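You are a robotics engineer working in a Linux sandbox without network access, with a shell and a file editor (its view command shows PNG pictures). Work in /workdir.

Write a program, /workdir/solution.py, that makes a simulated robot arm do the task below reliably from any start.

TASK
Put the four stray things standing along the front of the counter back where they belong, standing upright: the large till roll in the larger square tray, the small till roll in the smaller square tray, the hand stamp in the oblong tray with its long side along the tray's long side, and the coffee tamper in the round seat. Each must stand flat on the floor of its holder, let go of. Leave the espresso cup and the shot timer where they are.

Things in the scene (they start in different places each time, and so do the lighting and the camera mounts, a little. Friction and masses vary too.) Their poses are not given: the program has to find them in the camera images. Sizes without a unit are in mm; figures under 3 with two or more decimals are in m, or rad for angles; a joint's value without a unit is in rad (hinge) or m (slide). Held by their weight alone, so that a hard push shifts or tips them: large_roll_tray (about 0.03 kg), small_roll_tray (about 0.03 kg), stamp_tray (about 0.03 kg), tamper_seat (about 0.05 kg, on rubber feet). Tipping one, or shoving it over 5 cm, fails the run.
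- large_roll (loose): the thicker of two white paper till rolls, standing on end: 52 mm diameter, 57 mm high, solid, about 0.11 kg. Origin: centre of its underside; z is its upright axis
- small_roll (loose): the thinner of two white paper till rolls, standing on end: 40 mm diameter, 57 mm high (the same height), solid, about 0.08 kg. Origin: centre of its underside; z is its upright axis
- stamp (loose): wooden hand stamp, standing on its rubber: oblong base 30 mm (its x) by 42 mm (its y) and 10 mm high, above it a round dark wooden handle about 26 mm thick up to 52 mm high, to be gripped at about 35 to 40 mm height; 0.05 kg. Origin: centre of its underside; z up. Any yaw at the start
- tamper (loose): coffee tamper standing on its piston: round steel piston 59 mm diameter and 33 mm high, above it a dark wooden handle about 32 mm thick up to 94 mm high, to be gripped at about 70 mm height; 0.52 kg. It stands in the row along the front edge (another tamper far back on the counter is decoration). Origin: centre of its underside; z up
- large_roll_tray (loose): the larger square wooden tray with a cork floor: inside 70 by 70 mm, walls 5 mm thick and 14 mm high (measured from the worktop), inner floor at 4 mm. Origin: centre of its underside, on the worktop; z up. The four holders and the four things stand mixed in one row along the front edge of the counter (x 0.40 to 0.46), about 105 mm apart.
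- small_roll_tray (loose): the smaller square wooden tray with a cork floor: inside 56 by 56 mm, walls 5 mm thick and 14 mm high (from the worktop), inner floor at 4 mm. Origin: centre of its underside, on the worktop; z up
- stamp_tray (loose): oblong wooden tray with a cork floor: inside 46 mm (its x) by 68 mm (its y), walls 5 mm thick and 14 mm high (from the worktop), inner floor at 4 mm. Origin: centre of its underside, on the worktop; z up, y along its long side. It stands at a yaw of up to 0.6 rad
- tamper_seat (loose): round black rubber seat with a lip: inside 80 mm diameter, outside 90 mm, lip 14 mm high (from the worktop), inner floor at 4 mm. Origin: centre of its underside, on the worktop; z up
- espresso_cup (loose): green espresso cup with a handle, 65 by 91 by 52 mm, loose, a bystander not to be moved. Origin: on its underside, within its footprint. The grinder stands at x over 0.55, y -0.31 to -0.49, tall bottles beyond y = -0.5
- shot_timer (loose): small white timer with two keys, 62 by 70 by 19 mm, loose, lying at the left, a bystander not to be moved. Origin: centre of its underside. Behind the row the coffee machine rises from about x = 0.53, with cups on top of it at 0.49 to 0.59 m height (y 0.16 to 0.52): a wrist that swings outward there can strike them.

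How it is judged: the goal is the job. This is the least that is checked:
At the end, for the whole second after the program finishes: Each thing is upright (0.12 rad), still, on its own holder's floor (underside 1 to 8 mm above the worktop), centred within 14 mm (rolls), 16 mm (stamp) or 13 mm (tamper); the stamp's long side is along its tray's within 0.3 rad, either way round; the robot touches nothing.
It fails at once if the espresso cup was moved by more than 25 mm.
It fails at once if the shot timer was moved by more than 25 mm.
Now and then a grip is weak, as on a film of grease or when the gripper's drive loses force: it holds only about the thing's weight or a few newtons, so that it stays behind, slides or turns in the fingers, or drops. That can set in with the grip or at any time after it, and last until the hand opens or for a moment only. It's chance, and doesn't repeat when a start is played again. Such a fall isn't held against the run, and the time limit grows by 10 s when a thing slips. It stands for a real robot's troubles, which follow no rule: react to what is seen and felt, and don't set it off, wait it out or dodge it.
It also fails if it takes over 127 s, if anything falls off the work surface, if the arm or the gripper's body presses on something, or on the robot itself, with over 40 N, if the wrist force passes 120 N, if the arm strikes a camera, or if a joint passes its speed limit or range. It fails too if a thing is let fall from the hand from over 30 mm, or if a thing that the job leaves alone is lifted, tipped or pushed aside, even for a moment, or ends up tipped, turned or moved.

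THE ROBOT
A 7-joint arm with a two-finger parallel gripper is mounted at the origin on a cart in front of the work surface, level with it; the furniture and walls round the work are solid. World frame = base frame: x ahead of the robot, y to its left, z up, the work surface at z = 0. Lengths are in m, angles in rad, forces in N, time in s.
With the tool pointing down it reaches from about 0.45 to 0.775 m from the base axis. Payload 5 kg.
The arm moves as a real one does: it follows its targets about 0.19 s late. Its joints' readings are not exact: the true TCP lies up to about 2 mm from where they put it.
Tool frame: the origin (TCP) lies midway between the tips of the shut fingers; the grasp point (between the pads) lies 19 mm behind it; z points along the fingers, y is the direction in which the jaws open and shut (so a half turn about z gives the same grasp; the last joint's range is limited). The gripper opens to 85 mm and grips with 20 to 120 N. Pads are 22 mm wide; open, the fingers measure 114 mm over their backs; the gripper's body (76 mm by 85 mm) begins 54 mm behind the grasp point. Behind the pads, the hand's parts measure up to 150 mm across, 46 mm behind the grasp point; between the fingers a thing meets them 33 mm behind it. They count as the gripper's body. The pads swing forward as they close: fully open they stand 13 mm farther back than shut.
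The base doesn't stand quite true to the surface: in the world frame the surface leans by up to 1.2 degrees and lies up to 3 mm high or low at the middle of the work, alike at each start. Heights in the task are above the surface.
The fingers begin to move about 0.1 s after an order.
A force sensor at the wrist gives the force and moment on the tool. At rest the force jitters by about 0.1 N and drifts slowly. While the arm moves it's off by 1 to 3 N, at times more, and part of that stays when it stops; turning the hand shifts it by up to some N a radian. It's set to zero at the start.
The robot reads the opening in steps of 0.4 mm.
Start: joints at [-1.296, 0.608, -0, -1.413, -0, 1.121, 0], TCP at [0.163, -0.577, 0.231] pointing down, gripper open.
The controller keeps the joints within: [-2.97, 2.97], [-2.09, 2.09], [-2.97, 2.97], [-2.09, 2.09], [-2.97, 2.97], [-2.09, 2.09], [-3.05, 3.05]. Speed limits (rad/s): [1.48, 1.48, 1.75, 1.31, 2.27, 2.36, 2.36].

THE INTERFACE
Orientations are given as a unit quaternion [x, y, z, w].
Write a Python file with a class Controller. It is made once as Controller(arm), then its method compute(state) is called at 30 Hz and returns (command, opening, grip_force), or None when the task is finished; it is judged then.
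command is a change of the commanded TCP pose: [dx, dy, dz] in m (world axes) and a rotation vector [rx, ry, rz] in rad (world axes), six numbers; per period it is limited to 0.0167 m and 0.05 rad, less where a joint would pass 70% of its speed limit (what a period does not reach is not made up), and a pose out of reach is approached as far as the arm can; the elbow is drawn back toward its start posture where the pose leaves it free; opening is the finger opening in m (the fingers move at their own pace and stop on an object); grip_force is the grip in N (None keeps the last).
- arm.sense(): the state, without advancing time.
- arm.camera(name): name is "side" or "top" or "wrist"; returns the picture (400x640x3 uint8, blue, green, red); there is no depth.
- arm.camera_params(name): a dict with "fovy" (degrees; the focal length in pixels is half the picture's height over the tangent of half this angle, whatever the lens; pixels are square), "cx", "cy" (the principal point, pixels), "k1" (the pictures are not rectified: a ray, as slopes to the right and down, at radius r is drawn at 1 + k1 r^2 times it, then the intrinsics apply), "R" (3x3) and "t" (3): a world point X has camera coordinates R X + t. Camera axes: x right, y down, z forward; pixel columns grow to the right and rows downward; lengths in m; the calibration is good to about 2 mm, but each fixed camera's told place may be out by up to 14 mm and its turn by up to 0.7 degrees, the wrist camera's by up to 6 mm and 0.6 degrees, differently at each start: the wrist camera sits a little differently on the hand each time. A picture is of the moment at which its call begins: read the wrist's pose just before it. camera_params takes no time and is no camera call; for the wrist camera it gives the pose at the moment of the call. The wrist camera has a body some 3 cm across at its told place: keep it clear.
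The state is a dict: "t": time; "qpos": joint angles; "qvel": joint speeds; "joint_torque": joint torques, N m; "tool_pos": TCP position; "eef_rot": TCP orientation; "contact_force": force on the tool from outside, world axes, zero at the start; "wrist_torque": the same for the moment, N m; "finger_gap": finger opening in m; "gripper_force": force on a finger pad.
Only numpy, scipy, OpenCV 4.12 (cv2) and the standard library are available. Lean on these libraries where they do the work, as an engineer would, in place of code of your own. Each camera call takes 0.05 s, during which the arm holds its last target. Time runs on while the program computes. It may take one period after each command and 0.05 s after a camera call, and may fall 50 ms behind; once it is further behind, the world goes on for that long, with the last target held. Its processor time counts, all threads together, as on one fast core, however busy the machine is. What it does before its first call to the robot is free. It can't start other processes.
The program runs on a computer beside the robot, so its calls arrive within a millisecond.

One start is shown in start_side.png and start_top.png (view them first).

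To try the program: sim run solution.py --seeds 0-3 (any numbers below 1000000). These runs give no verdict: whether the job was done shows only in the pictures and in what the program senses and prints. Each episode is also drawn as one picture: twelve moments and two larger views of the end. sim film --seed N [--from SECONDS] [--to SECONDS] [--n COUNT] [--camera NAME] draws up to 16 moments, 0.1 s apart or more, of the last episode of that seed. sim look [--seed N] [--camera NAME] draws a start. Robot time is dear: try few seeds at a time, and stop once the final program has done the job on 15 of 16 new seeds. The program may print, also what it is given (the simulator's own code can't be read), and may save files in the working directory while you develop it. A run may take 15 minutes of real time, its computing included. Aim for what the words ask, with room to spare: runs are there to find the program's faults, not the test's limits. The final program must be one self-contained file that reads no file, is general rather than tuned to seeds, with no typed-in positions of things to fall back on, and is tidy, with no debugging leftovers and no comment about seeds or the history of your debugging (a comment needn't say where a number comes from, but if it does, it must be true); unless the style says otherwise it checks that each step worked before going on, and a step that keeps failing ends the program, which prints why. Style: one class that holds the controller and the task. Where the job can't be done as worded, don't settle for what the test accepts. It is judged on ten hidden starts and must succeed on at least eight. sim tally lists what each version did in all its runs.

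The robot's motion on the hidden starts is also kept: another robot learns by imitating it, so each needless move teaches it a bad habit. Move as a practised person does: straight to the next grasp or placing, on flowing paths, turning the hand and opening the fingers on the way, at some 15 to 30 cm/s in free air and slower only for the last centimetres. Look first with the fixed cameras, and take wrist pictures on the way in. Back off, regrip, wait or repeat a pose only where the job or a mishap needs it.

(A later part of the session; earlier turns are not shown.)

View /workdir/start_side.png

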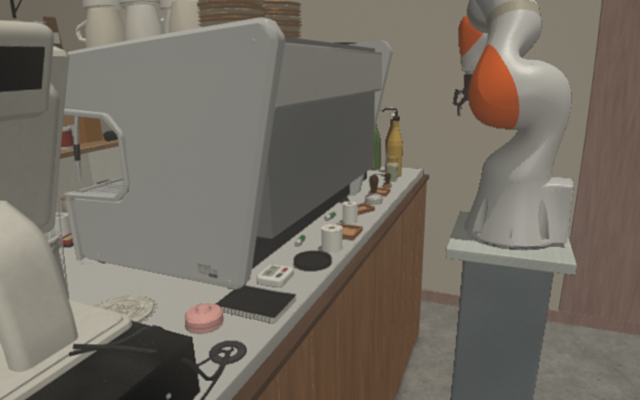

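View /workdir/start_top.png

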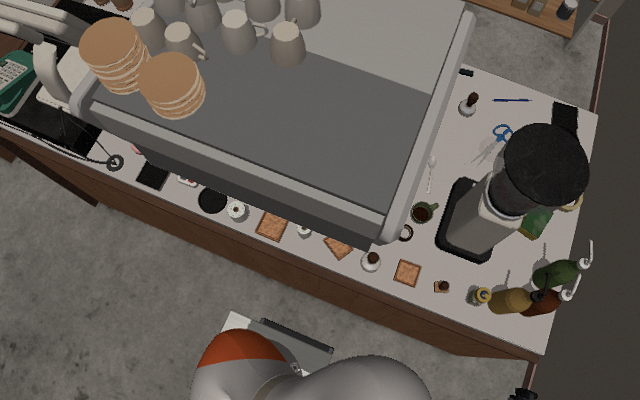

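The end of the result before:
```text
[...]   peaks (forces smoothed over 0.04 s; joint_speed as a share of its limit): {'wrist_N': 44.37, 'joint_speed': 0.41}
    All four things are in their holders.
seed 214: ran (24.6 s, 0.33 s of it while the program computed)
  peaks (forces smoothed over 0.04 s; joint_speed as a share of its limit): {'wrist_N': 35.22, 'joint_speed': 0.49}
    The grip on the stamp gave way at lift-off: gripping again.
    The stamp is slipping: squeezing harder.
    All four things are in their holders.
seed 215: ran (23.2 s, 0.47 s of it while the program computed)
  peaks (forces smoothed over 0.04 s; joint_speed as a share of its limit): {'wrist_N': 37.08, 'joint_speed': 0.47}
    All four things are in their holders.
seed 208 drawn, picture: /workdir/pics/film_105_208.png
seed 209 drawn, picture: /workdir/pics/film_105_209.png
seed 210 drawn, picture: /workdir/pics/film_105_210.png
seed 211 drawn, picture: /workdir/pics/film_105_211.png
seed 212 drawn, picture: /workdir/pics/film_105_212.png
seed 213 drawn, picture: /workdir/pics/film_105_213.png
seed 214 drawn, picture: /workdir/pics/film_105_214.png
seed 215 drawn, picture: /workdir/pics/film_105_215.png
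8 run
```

```bash
cd /workdir; python3 - <<'E'
import cv2,glob,numpy as np
fs=sorted(glob.glob('pics/film_97_*')+glob.glob('pics/film_105_*'),key=lambda f:f[-7:]); o=[]
for f in fs:
    im=cv2.imread(f); h=im.shape[0]
    a=cv2.resize(im[h-350:h-110,:600],(600,240)); b=cv2.resize(im[h-290:h-90,720:1070],(420,240),interpolation=cv2.INTER_CUBIC); c=cv2.resize(im[520:620,1010:1120],(264,240),interpolation=cv2.INTER_CUBIC)
    t=np.hstack([a,b,c]); cv2.putText(t,f[-7:-4],(5,230),0,.7,(0,255,255),2); o.append(t)
cv2.imwrite('m.png',np.vstack(o[:8])); cv2.imwrite('m2.png',np.vstack(o[8:]))
E
sim film --seed 200 --from 5 --to 26.9 --n 16 --camera top
```

View /workdir/m.png

View /workdir/m2.png

```text
picture: /workdir/pics/part_3_200.png
```

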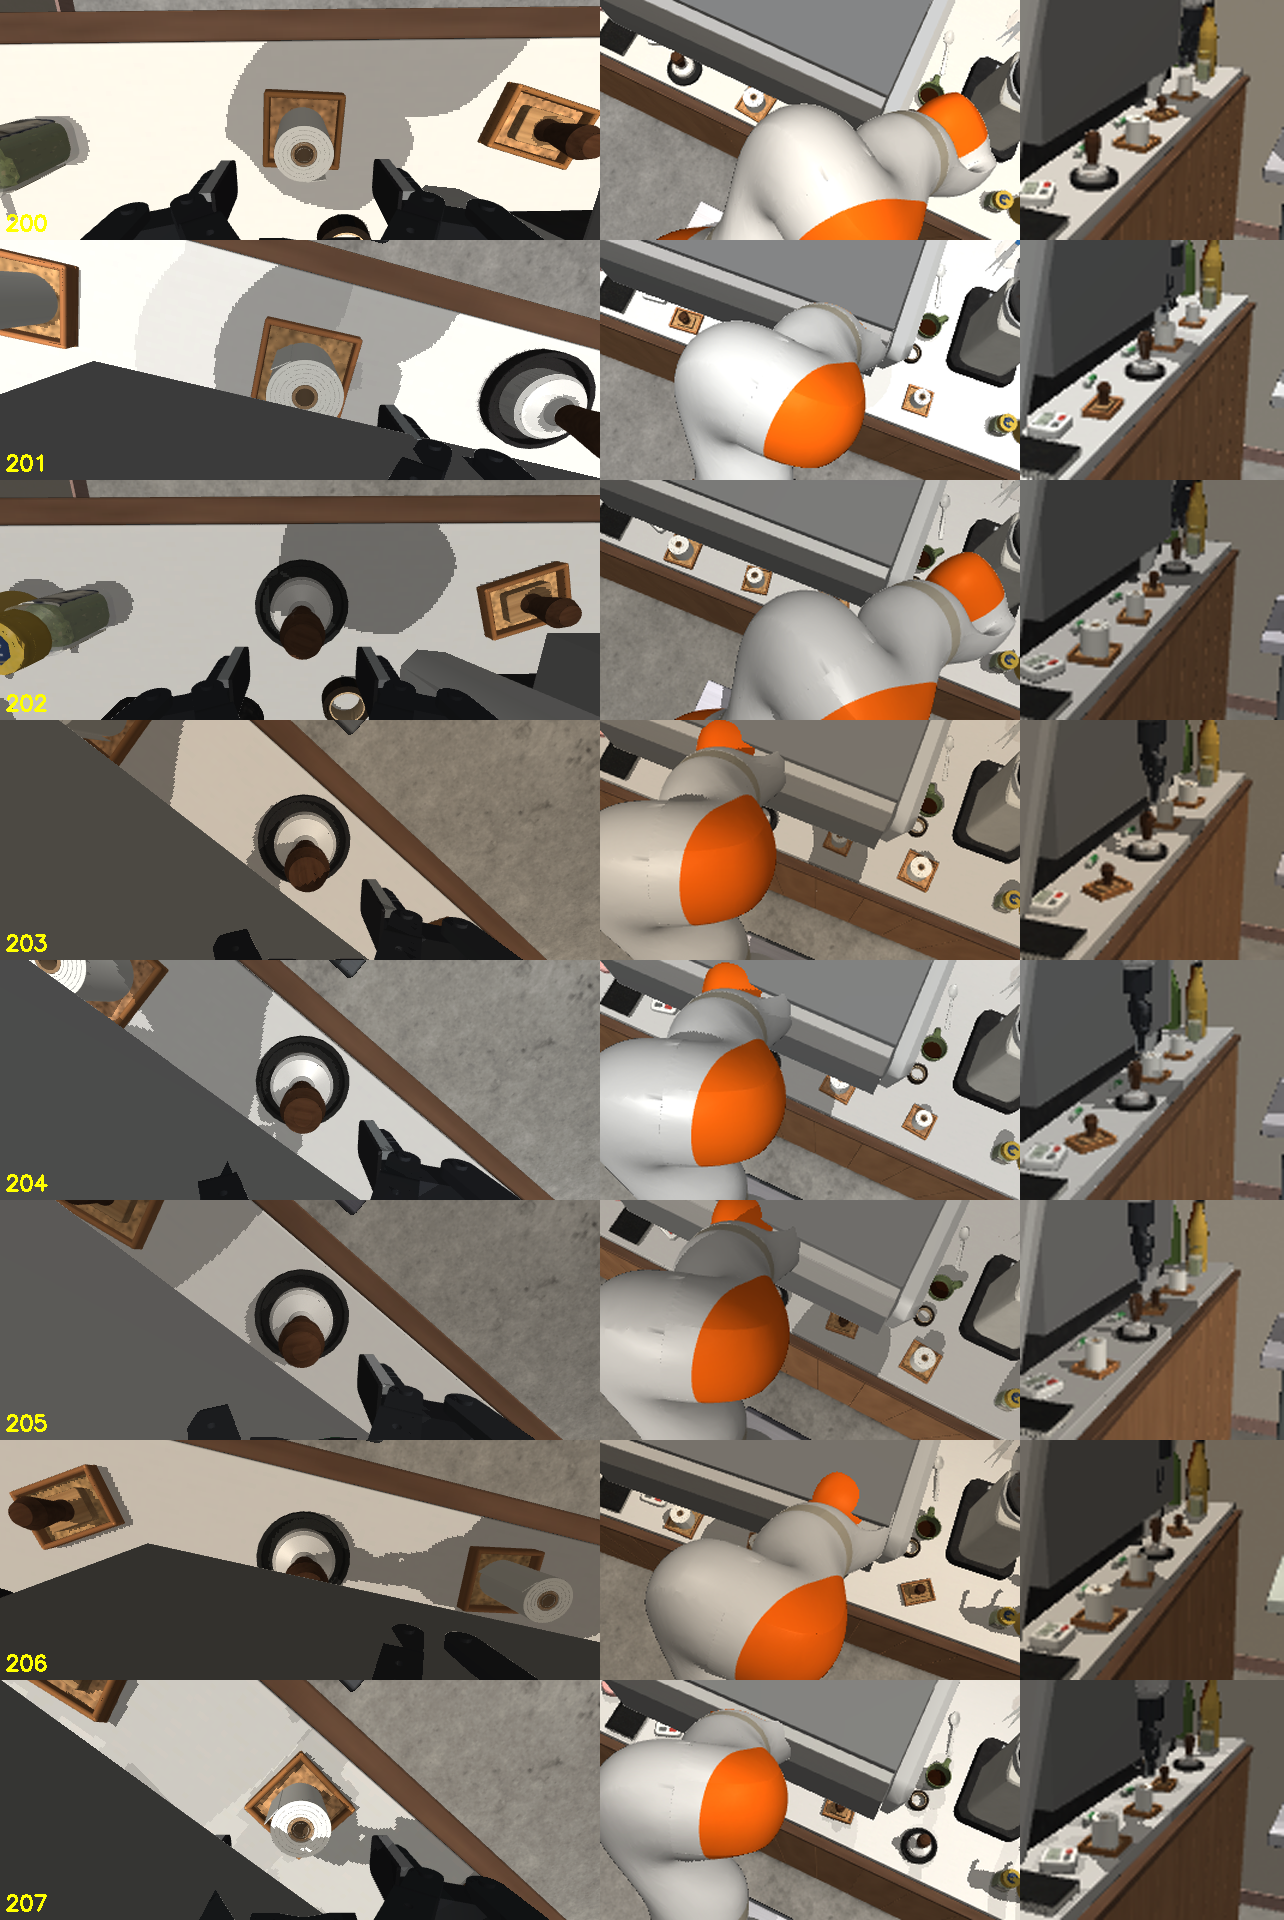

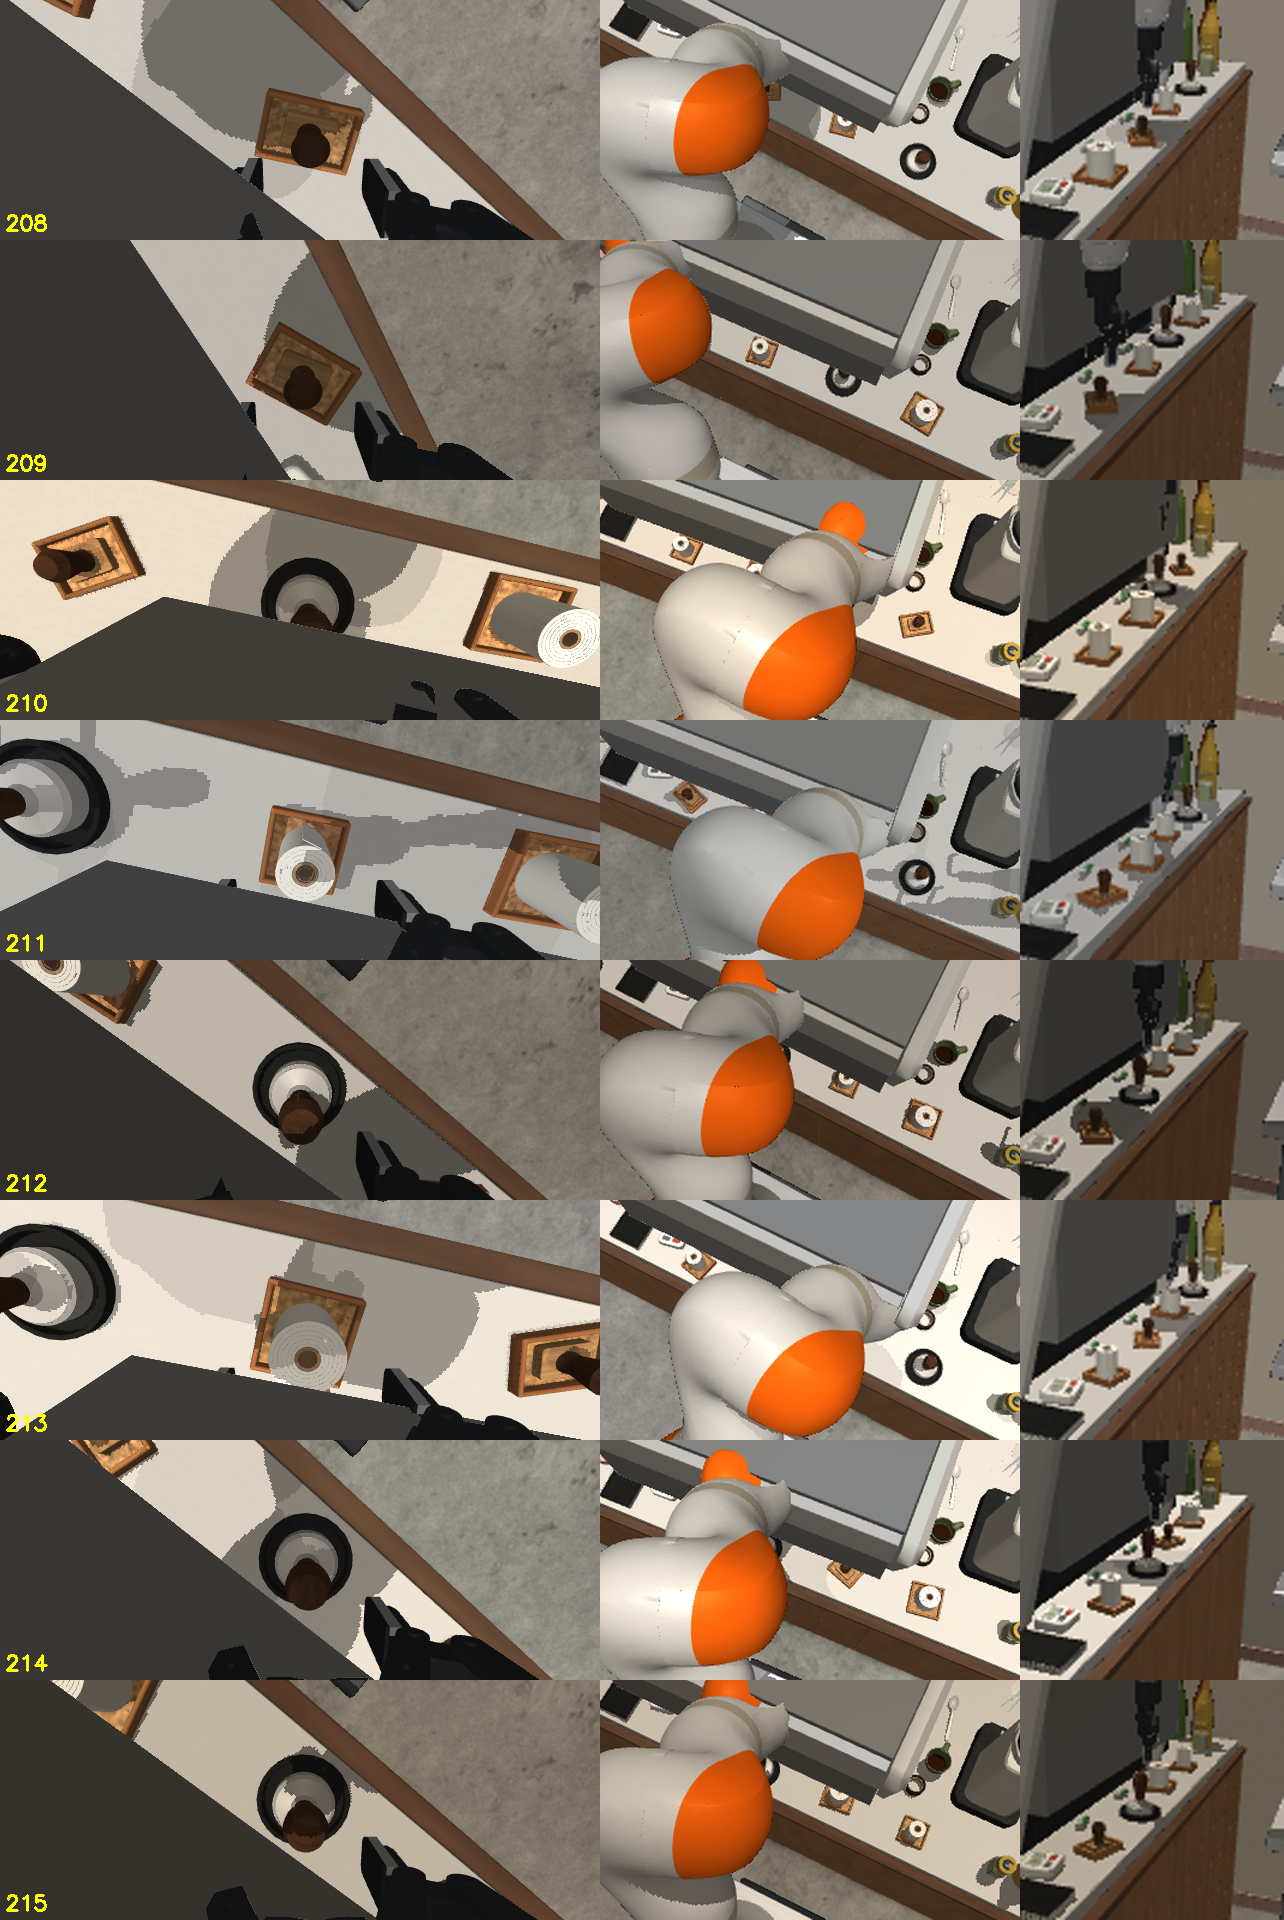

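```bash
cd /workdir; for s in 203 204 212 215 205 207 214; do sim film --seed $s --from 5 --to 22 --n 16 --camera wrist; done; python3 - <<'E'
import cv2,glob,numpy as np
o=[]
for s in (203,204,212,215,205,207,214):
    im=cv2.imread(sorted(glob.glob('pics/part_*_%d.png'%s))[-1]); cv2.putText(im,str(s),(130,30),0,1,(0,255,255),2); o.append(cv2.resize(im,(960,720),interpolation=cv2.INTER_AREA))
o.append(o[0]*0)
cv2.imwrite('m.png',np.vstack([np.hstack(o[0:2]),np.hstack(o[2:4])])); cv2.imwrite('m2.png',np.vstack([np.hstack(o[4:6]),np.hstack(o[6:8])]))
E
sim tally solution.py | tail -12; grep -n -i -E "seed|debug|open\(|pickle|note\(" solution.py; sed -n 1,90p solution.py
```

View /workdir/m.png

View /workdir/m2.png

```text
picture: /workdir/pics/part_4_203.png
picture: /workdir/pics/part_5_204.png
picture: /workdir/pics/part_6_212.png
picture: /workdir/pics/part_7_215.png
picture: /workdir/pics/part_8_205.png
picture: /workdir/pics/part_9_207.png
picture: /workdir/pics/part_10_214.png
version 5, dev.py: 2 runs, on seeds 0-1; peak wrist force 0 N, highest fall 0 mm, largest shift of a thing to be left alone 0 mm
version 6, dev.py: 2 runs, on seeds 0-1; peak wrist force 95 N, highest fall 0 mm, largest shift of a thing to be left alone 0 mm
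version 7, dev.py: 6 runs, on seeds 2-7; peak wrist force 42 N, highest fall 0 mm, largest shift of a thing to be left alone 0 mm
version 8, p3.py: 1 runs, on seeds 0; peak wrist force 2 N, highest fall 0 mm, largest shift of a thing to be left alone 0 mm
version 9, dev.py: 12 runs, on seeds 8-19; peak wrist force 49 N, highest fall 0 mm, largest shift of a thing to be left alone 0 mm
version 10, dev.py: 12 runs, on seeds 20-31; peak wrist force 48 N, highest fall 4 mm, largest shift of a thing to be left alone 0 mm
version 11, devi.py: 4 runs, on seeds 20-23; peak wrist force 126 N, highest fall 11 mm, largest shift of a thing to be left alone 0 mm
version 12, devi.py: 1 runs, on seeds 23; peak wrist force 146 N, highest fall 0 mm, largest shift of a thing to be left alone 0 mm
version 13, devi.py: 4 runs, on seeds 22-25; peak wrist force 74 N, highest fall 1 mm, largest shift of a thing to be left alone 0 mm
version 14, solution.py: 8 runs, on seeds 100-107; peak wrist force 42 N, highest fall 0 mm, largest shift of a thing to be left alone 0 mm
version 15, dev.py: 1 runs, on seeds 106; peak wrist force 48 N, highest fall 0 mm, largest shift of a thing to be left alone 0 mm
version 16, solution.py as it stands: 16 runs, on seeds 200-215; peak wrist force 46 N, highest fall 0 mm, largest shift of a thing to be left alone 0 mm
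"""Put two till rolls, a hand stamp and a coffee tamper back into their holders.

The top camera tells which item stands where in the row. Wrist pictures taken on the move
refine that in one Kalman filter, which also learns both cameras' mounting errors and the lean
of the worktop. Things are gripped from above, carried just over whatever stands between, set
down by touch and confirmed by sight. A hand pose is (x, y, z, yaw), the tool pointing down.
"""
from itertools import permutations
from types import SimpleNamespace

import cv2
import numpy as np
from scipy.ndimage import gaussian_filter1d
from scipy.optimize import linear_sum_assignment
from scipy.spatial.transform import Rotation

cv2.setNumThreads(1)


def turned(*profile):
    """Vertices of a solid of revolution, from (height, radius) pairs."""
    a = np.linspace(0, 2 * np.pi, 24, endpoint=False)
    return np.vstack([np.c_[r * np.cos(a), r * np.sin(a), np.full(24, z)] for z, r in profile])


def box(dx, dy, z0, z1):
    return np.array([[i * dx / 2, j * dy / 2, z] for i in (-1, 1) for j in (-1, 1) for z in (z0, z1)])


def roll(radius):
    """A till roll: its cardboard core, its top and its body."""
    return [(turned((.057, .0087)), "cardboard", 3.0, None),
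            (turned((.057, radius)), "shade", 0.6, None),
            (turned((0, radius), (.057, radius)), "shade", 0.4, None)]


STAMP_HANDLE = turned((.010, .007), (.038, .013), (.044, .0128), (.0505, .008))
TAMPER_HANDLE = turned((.035, .009), (.073, .0156), (.082, .016), (.092, .0128))
TAMPER_PISTON = turned((0, .0295), (.014, .0295))
# Convex parts of each shape: (vertices, what its outline looks like, weight, part that hides it).
SHAPES = {
    "large_roll": roll(.026),
    "small_roll": roll(.020),
    "stamp": [(box(.030, .042, 0, .010), "wood", 1.0, 1), (STAMP_HANDLE, "dark wood", 1.0, 0)],
    "stamp_on_cork": [(STAMP_HANDLE, "darker", 1.0, None)],
    "tamper": [(TAMPER_HANDLE, "dark wood", 1.5, None), (TAMPER_PISTON, "shade", 0.4, 0)],
    "tamper_in_seat": [(TAMPER_HANDLE, "darker", 1.0, None), (TAMPER_PISTON, "lighter", 1.0, 0)],
    "large_roll_tray": [(box(.080, .080, 0, .014), "wood", 1.0, None)],
    "small_roll_tray": [(box(.066, .066, 0, .014), "wood", 1.0, None)],
    "stamp_tray": [(box(.056, .078, 0, .014), "wood", 1.0, None)],
    "tamper_seat": [(turned((0, .045), (.014, .045)), "black", 1.0, None)],
    "pad": [(box(.021, .0065, -.0375, 0), "any", 1.0, None)],
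}
IN_HOLDER = {"stamp": "stamp_on_cork", "tamper": "tamper_in_seat"}
# The turn that maps an item onto itself; items not listed are round.
SYMMETRY = {"stamp": np.pi, "stamp_tray": np.pi, "large_roll_tray": np.pi / 2, "small_roll_tray": np.pi / 2}
# The mean height of a shape's outline; 10 mm for those not listed.
SEEN_AT = {"large_roll": .055, "small_roll": .055, "stamp": .022, "stamp_on_cork": .036,
           "tamper": .060, "tamper_in_seat": .030}
HOLDER = {"large_roll": "large_roll_tray", "small_roll": "small_roll_tray",
          "stamp": "stamp_tray", "tamper": "tamper_seat"}
KINDS = list(HOLDER) + list(HOLDER.values())

# Height, footprint radius, width in the jaws, TCP height over the underside, opening and grip force.
# The grips are light because the arm is stiff: their friction caps the force of setting down.
THINGS = {
    "large_roll": SimpleNamespace(top=.057, radius=.026, width=.052, grip_z=.018, opening=.078, force=22),
    "small_roll": SimpleNamespace(top=.057, radius=.020, width=.040, grip_z=.020, opening=.074, force=22),
    "stamp": SimpleNamespace(top=.052, radius=.026, width=.026, grip_z=.020, opening=.054, force=20),
    "tamper": SimpleNamespace(top=.094, radius=.030, width=.032, grip_z=.050, opening=.060, force=30),
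}
FIRM_GRIP, FULLY_OPEN = 80, .085
LIGHT_PUSH, HARD_PUSH = 2.5, 12  # over the force sensor's noise when creeping and when moving
RIM, FLOOR, HOLDER_RADIUS = .014, .004, .055
ROW_X, ROW_PITCH = .43, .105

PERIOD = 1 / 30
CRUISE, CREEP, ACCELERATION = .26, .011, .8
YAW_ARM = .22  # length of path that a radian of turning counts as
MAX_TWIST = 2.78  # of the last joint, short of its limit
MIN_REACH = .435
CLEARANCE = .018
LIFT = .035  # straight up from a grip, so that a thing that stays behind is not dragged
MAX_TRIES = 5
FAINT, FAIR, CLEAR = .33, .45, .55  # shares of an outline that are seen

# Layout of the filter's state. First come x and y of the eight items, then each camera's
# shift and turn, then the worktop's height and slopes.
CAMERA = {"wrist": slice(16, 22), "top": slice(22, 28)}
PLANE = slice(28, 31)
```

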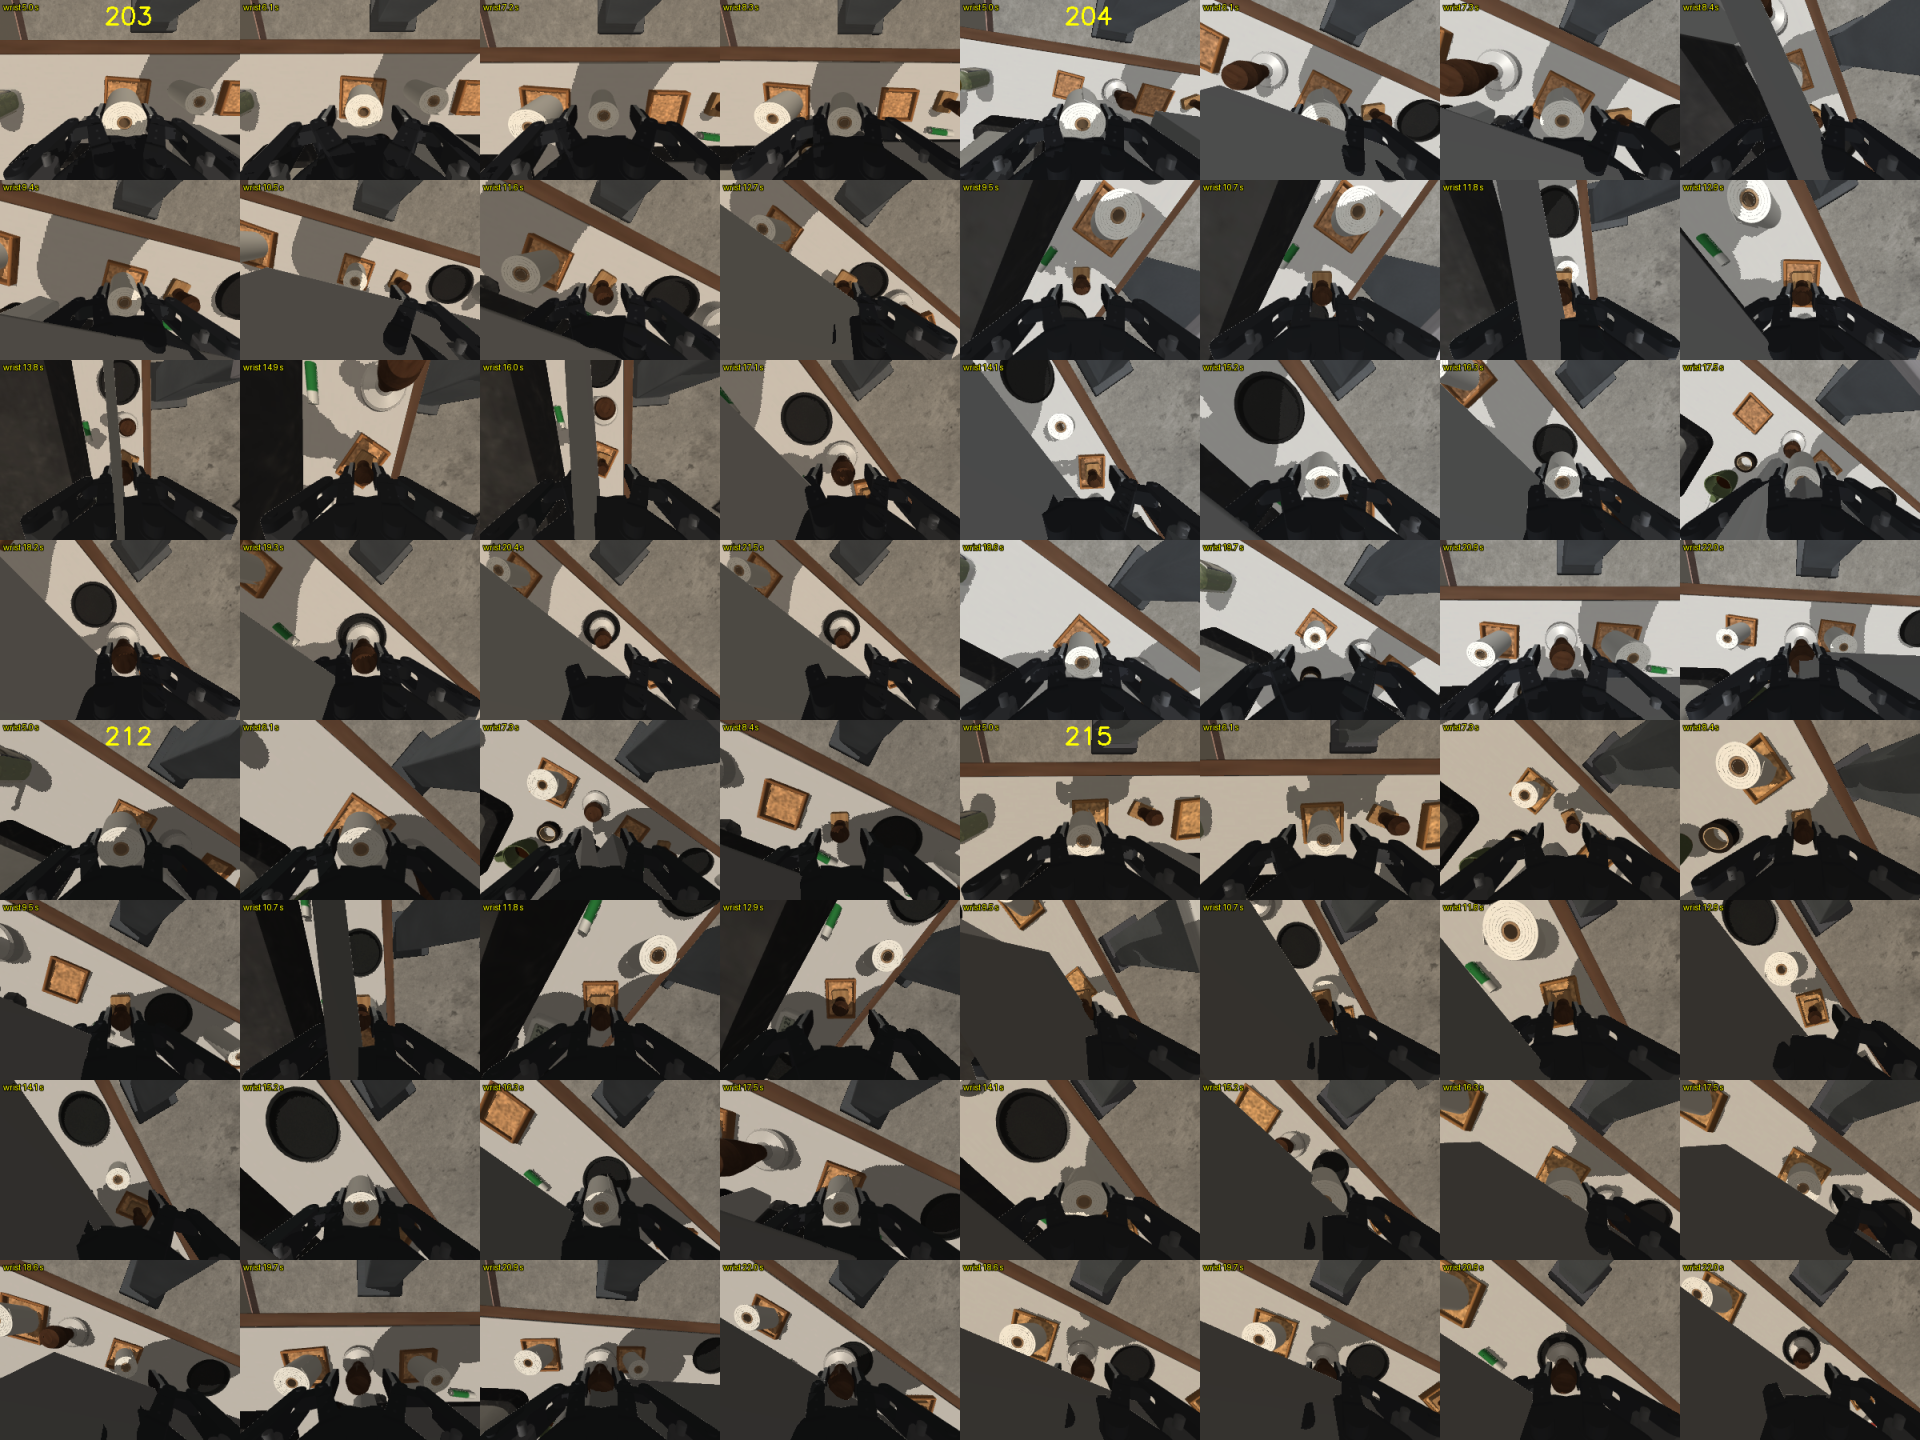

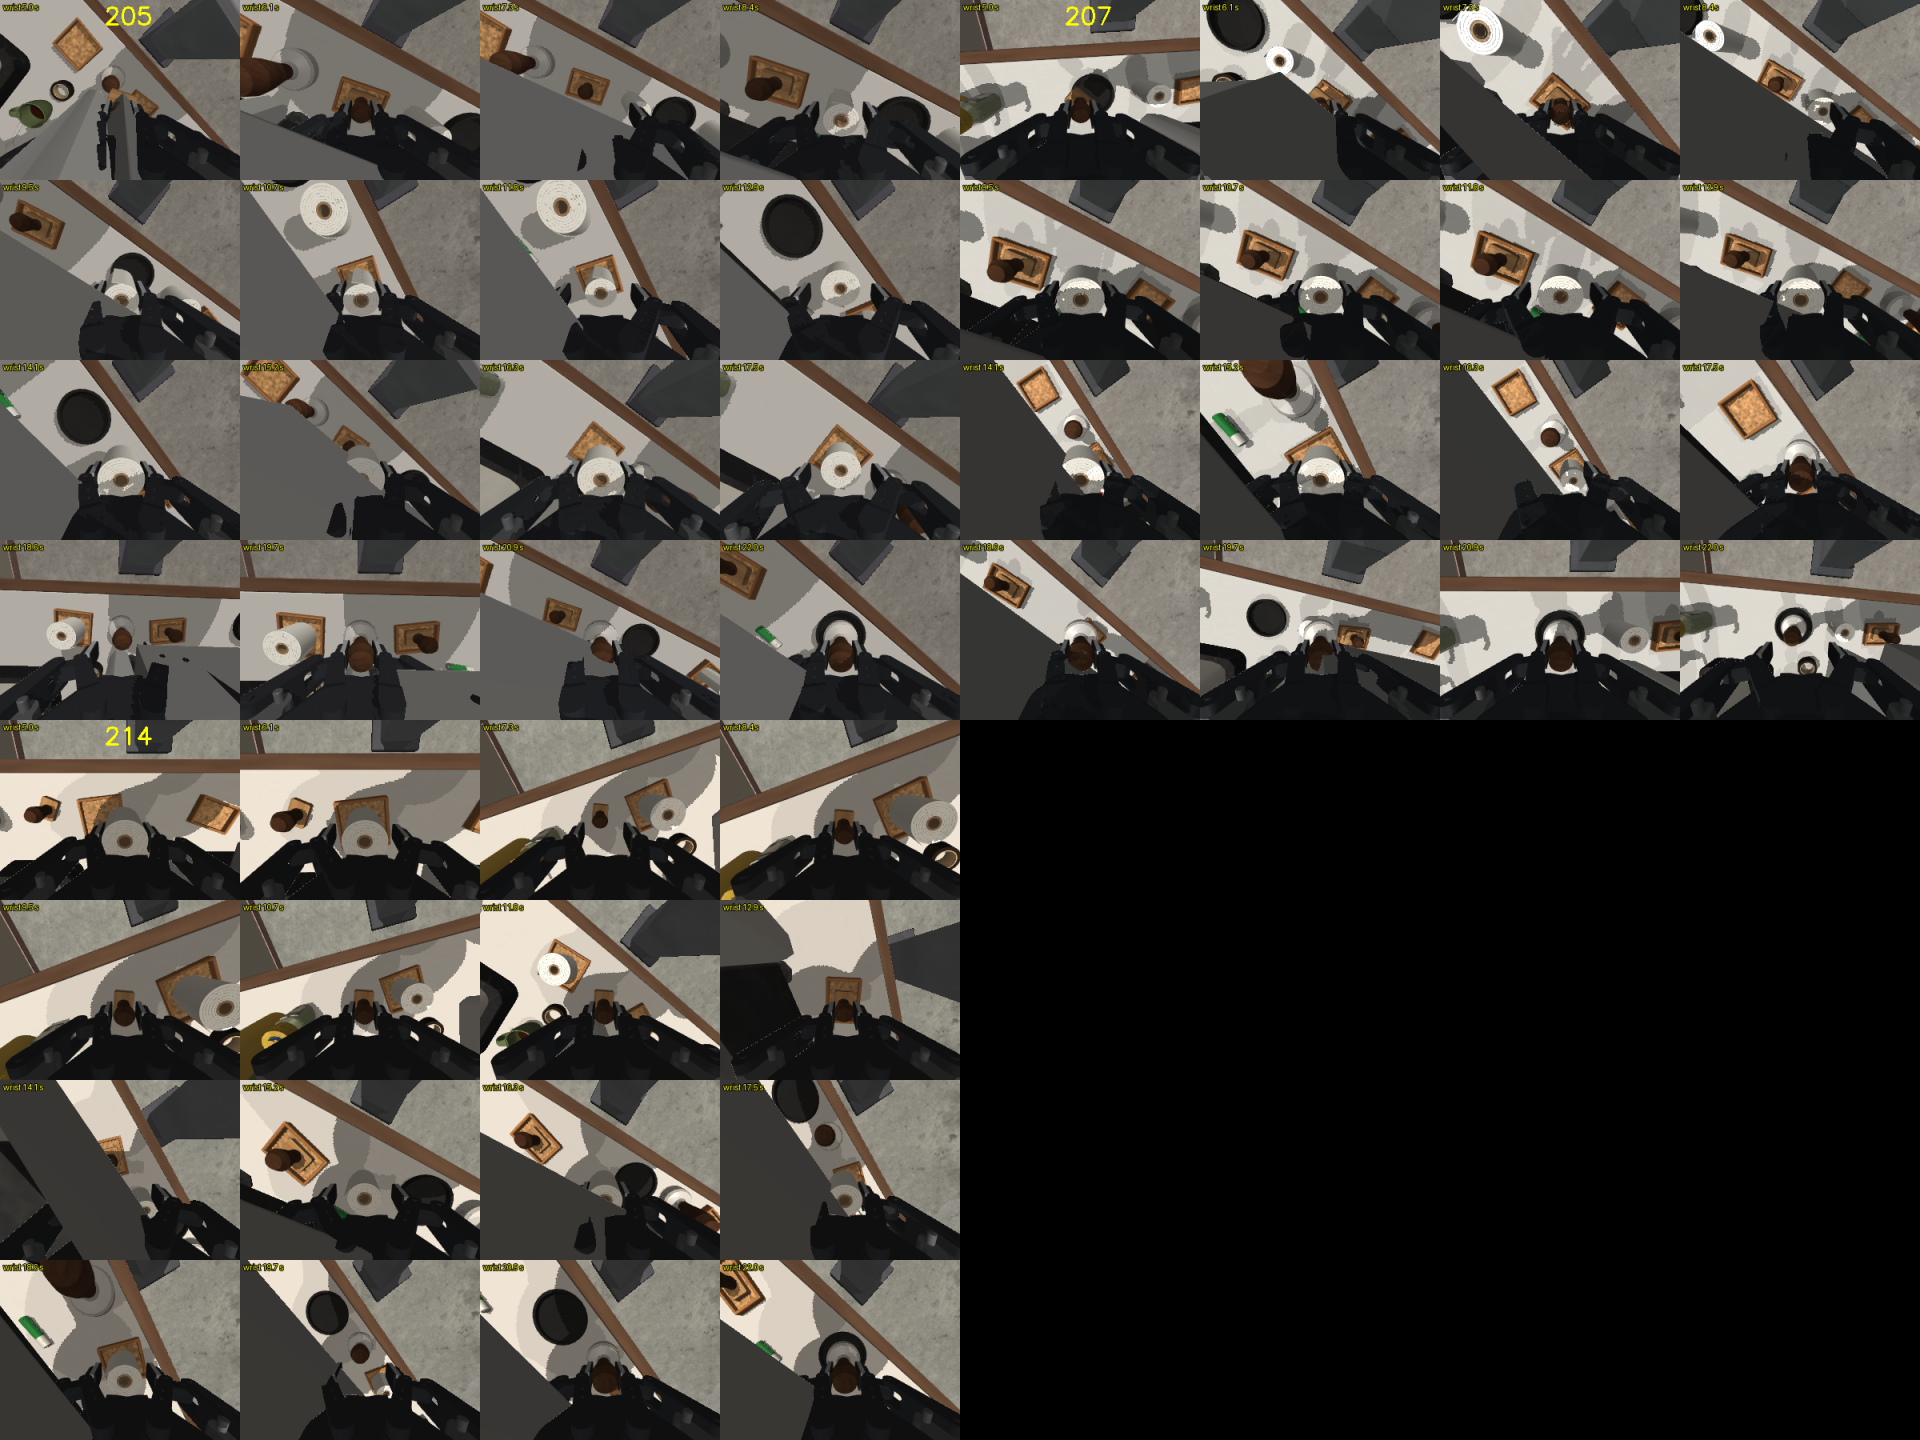

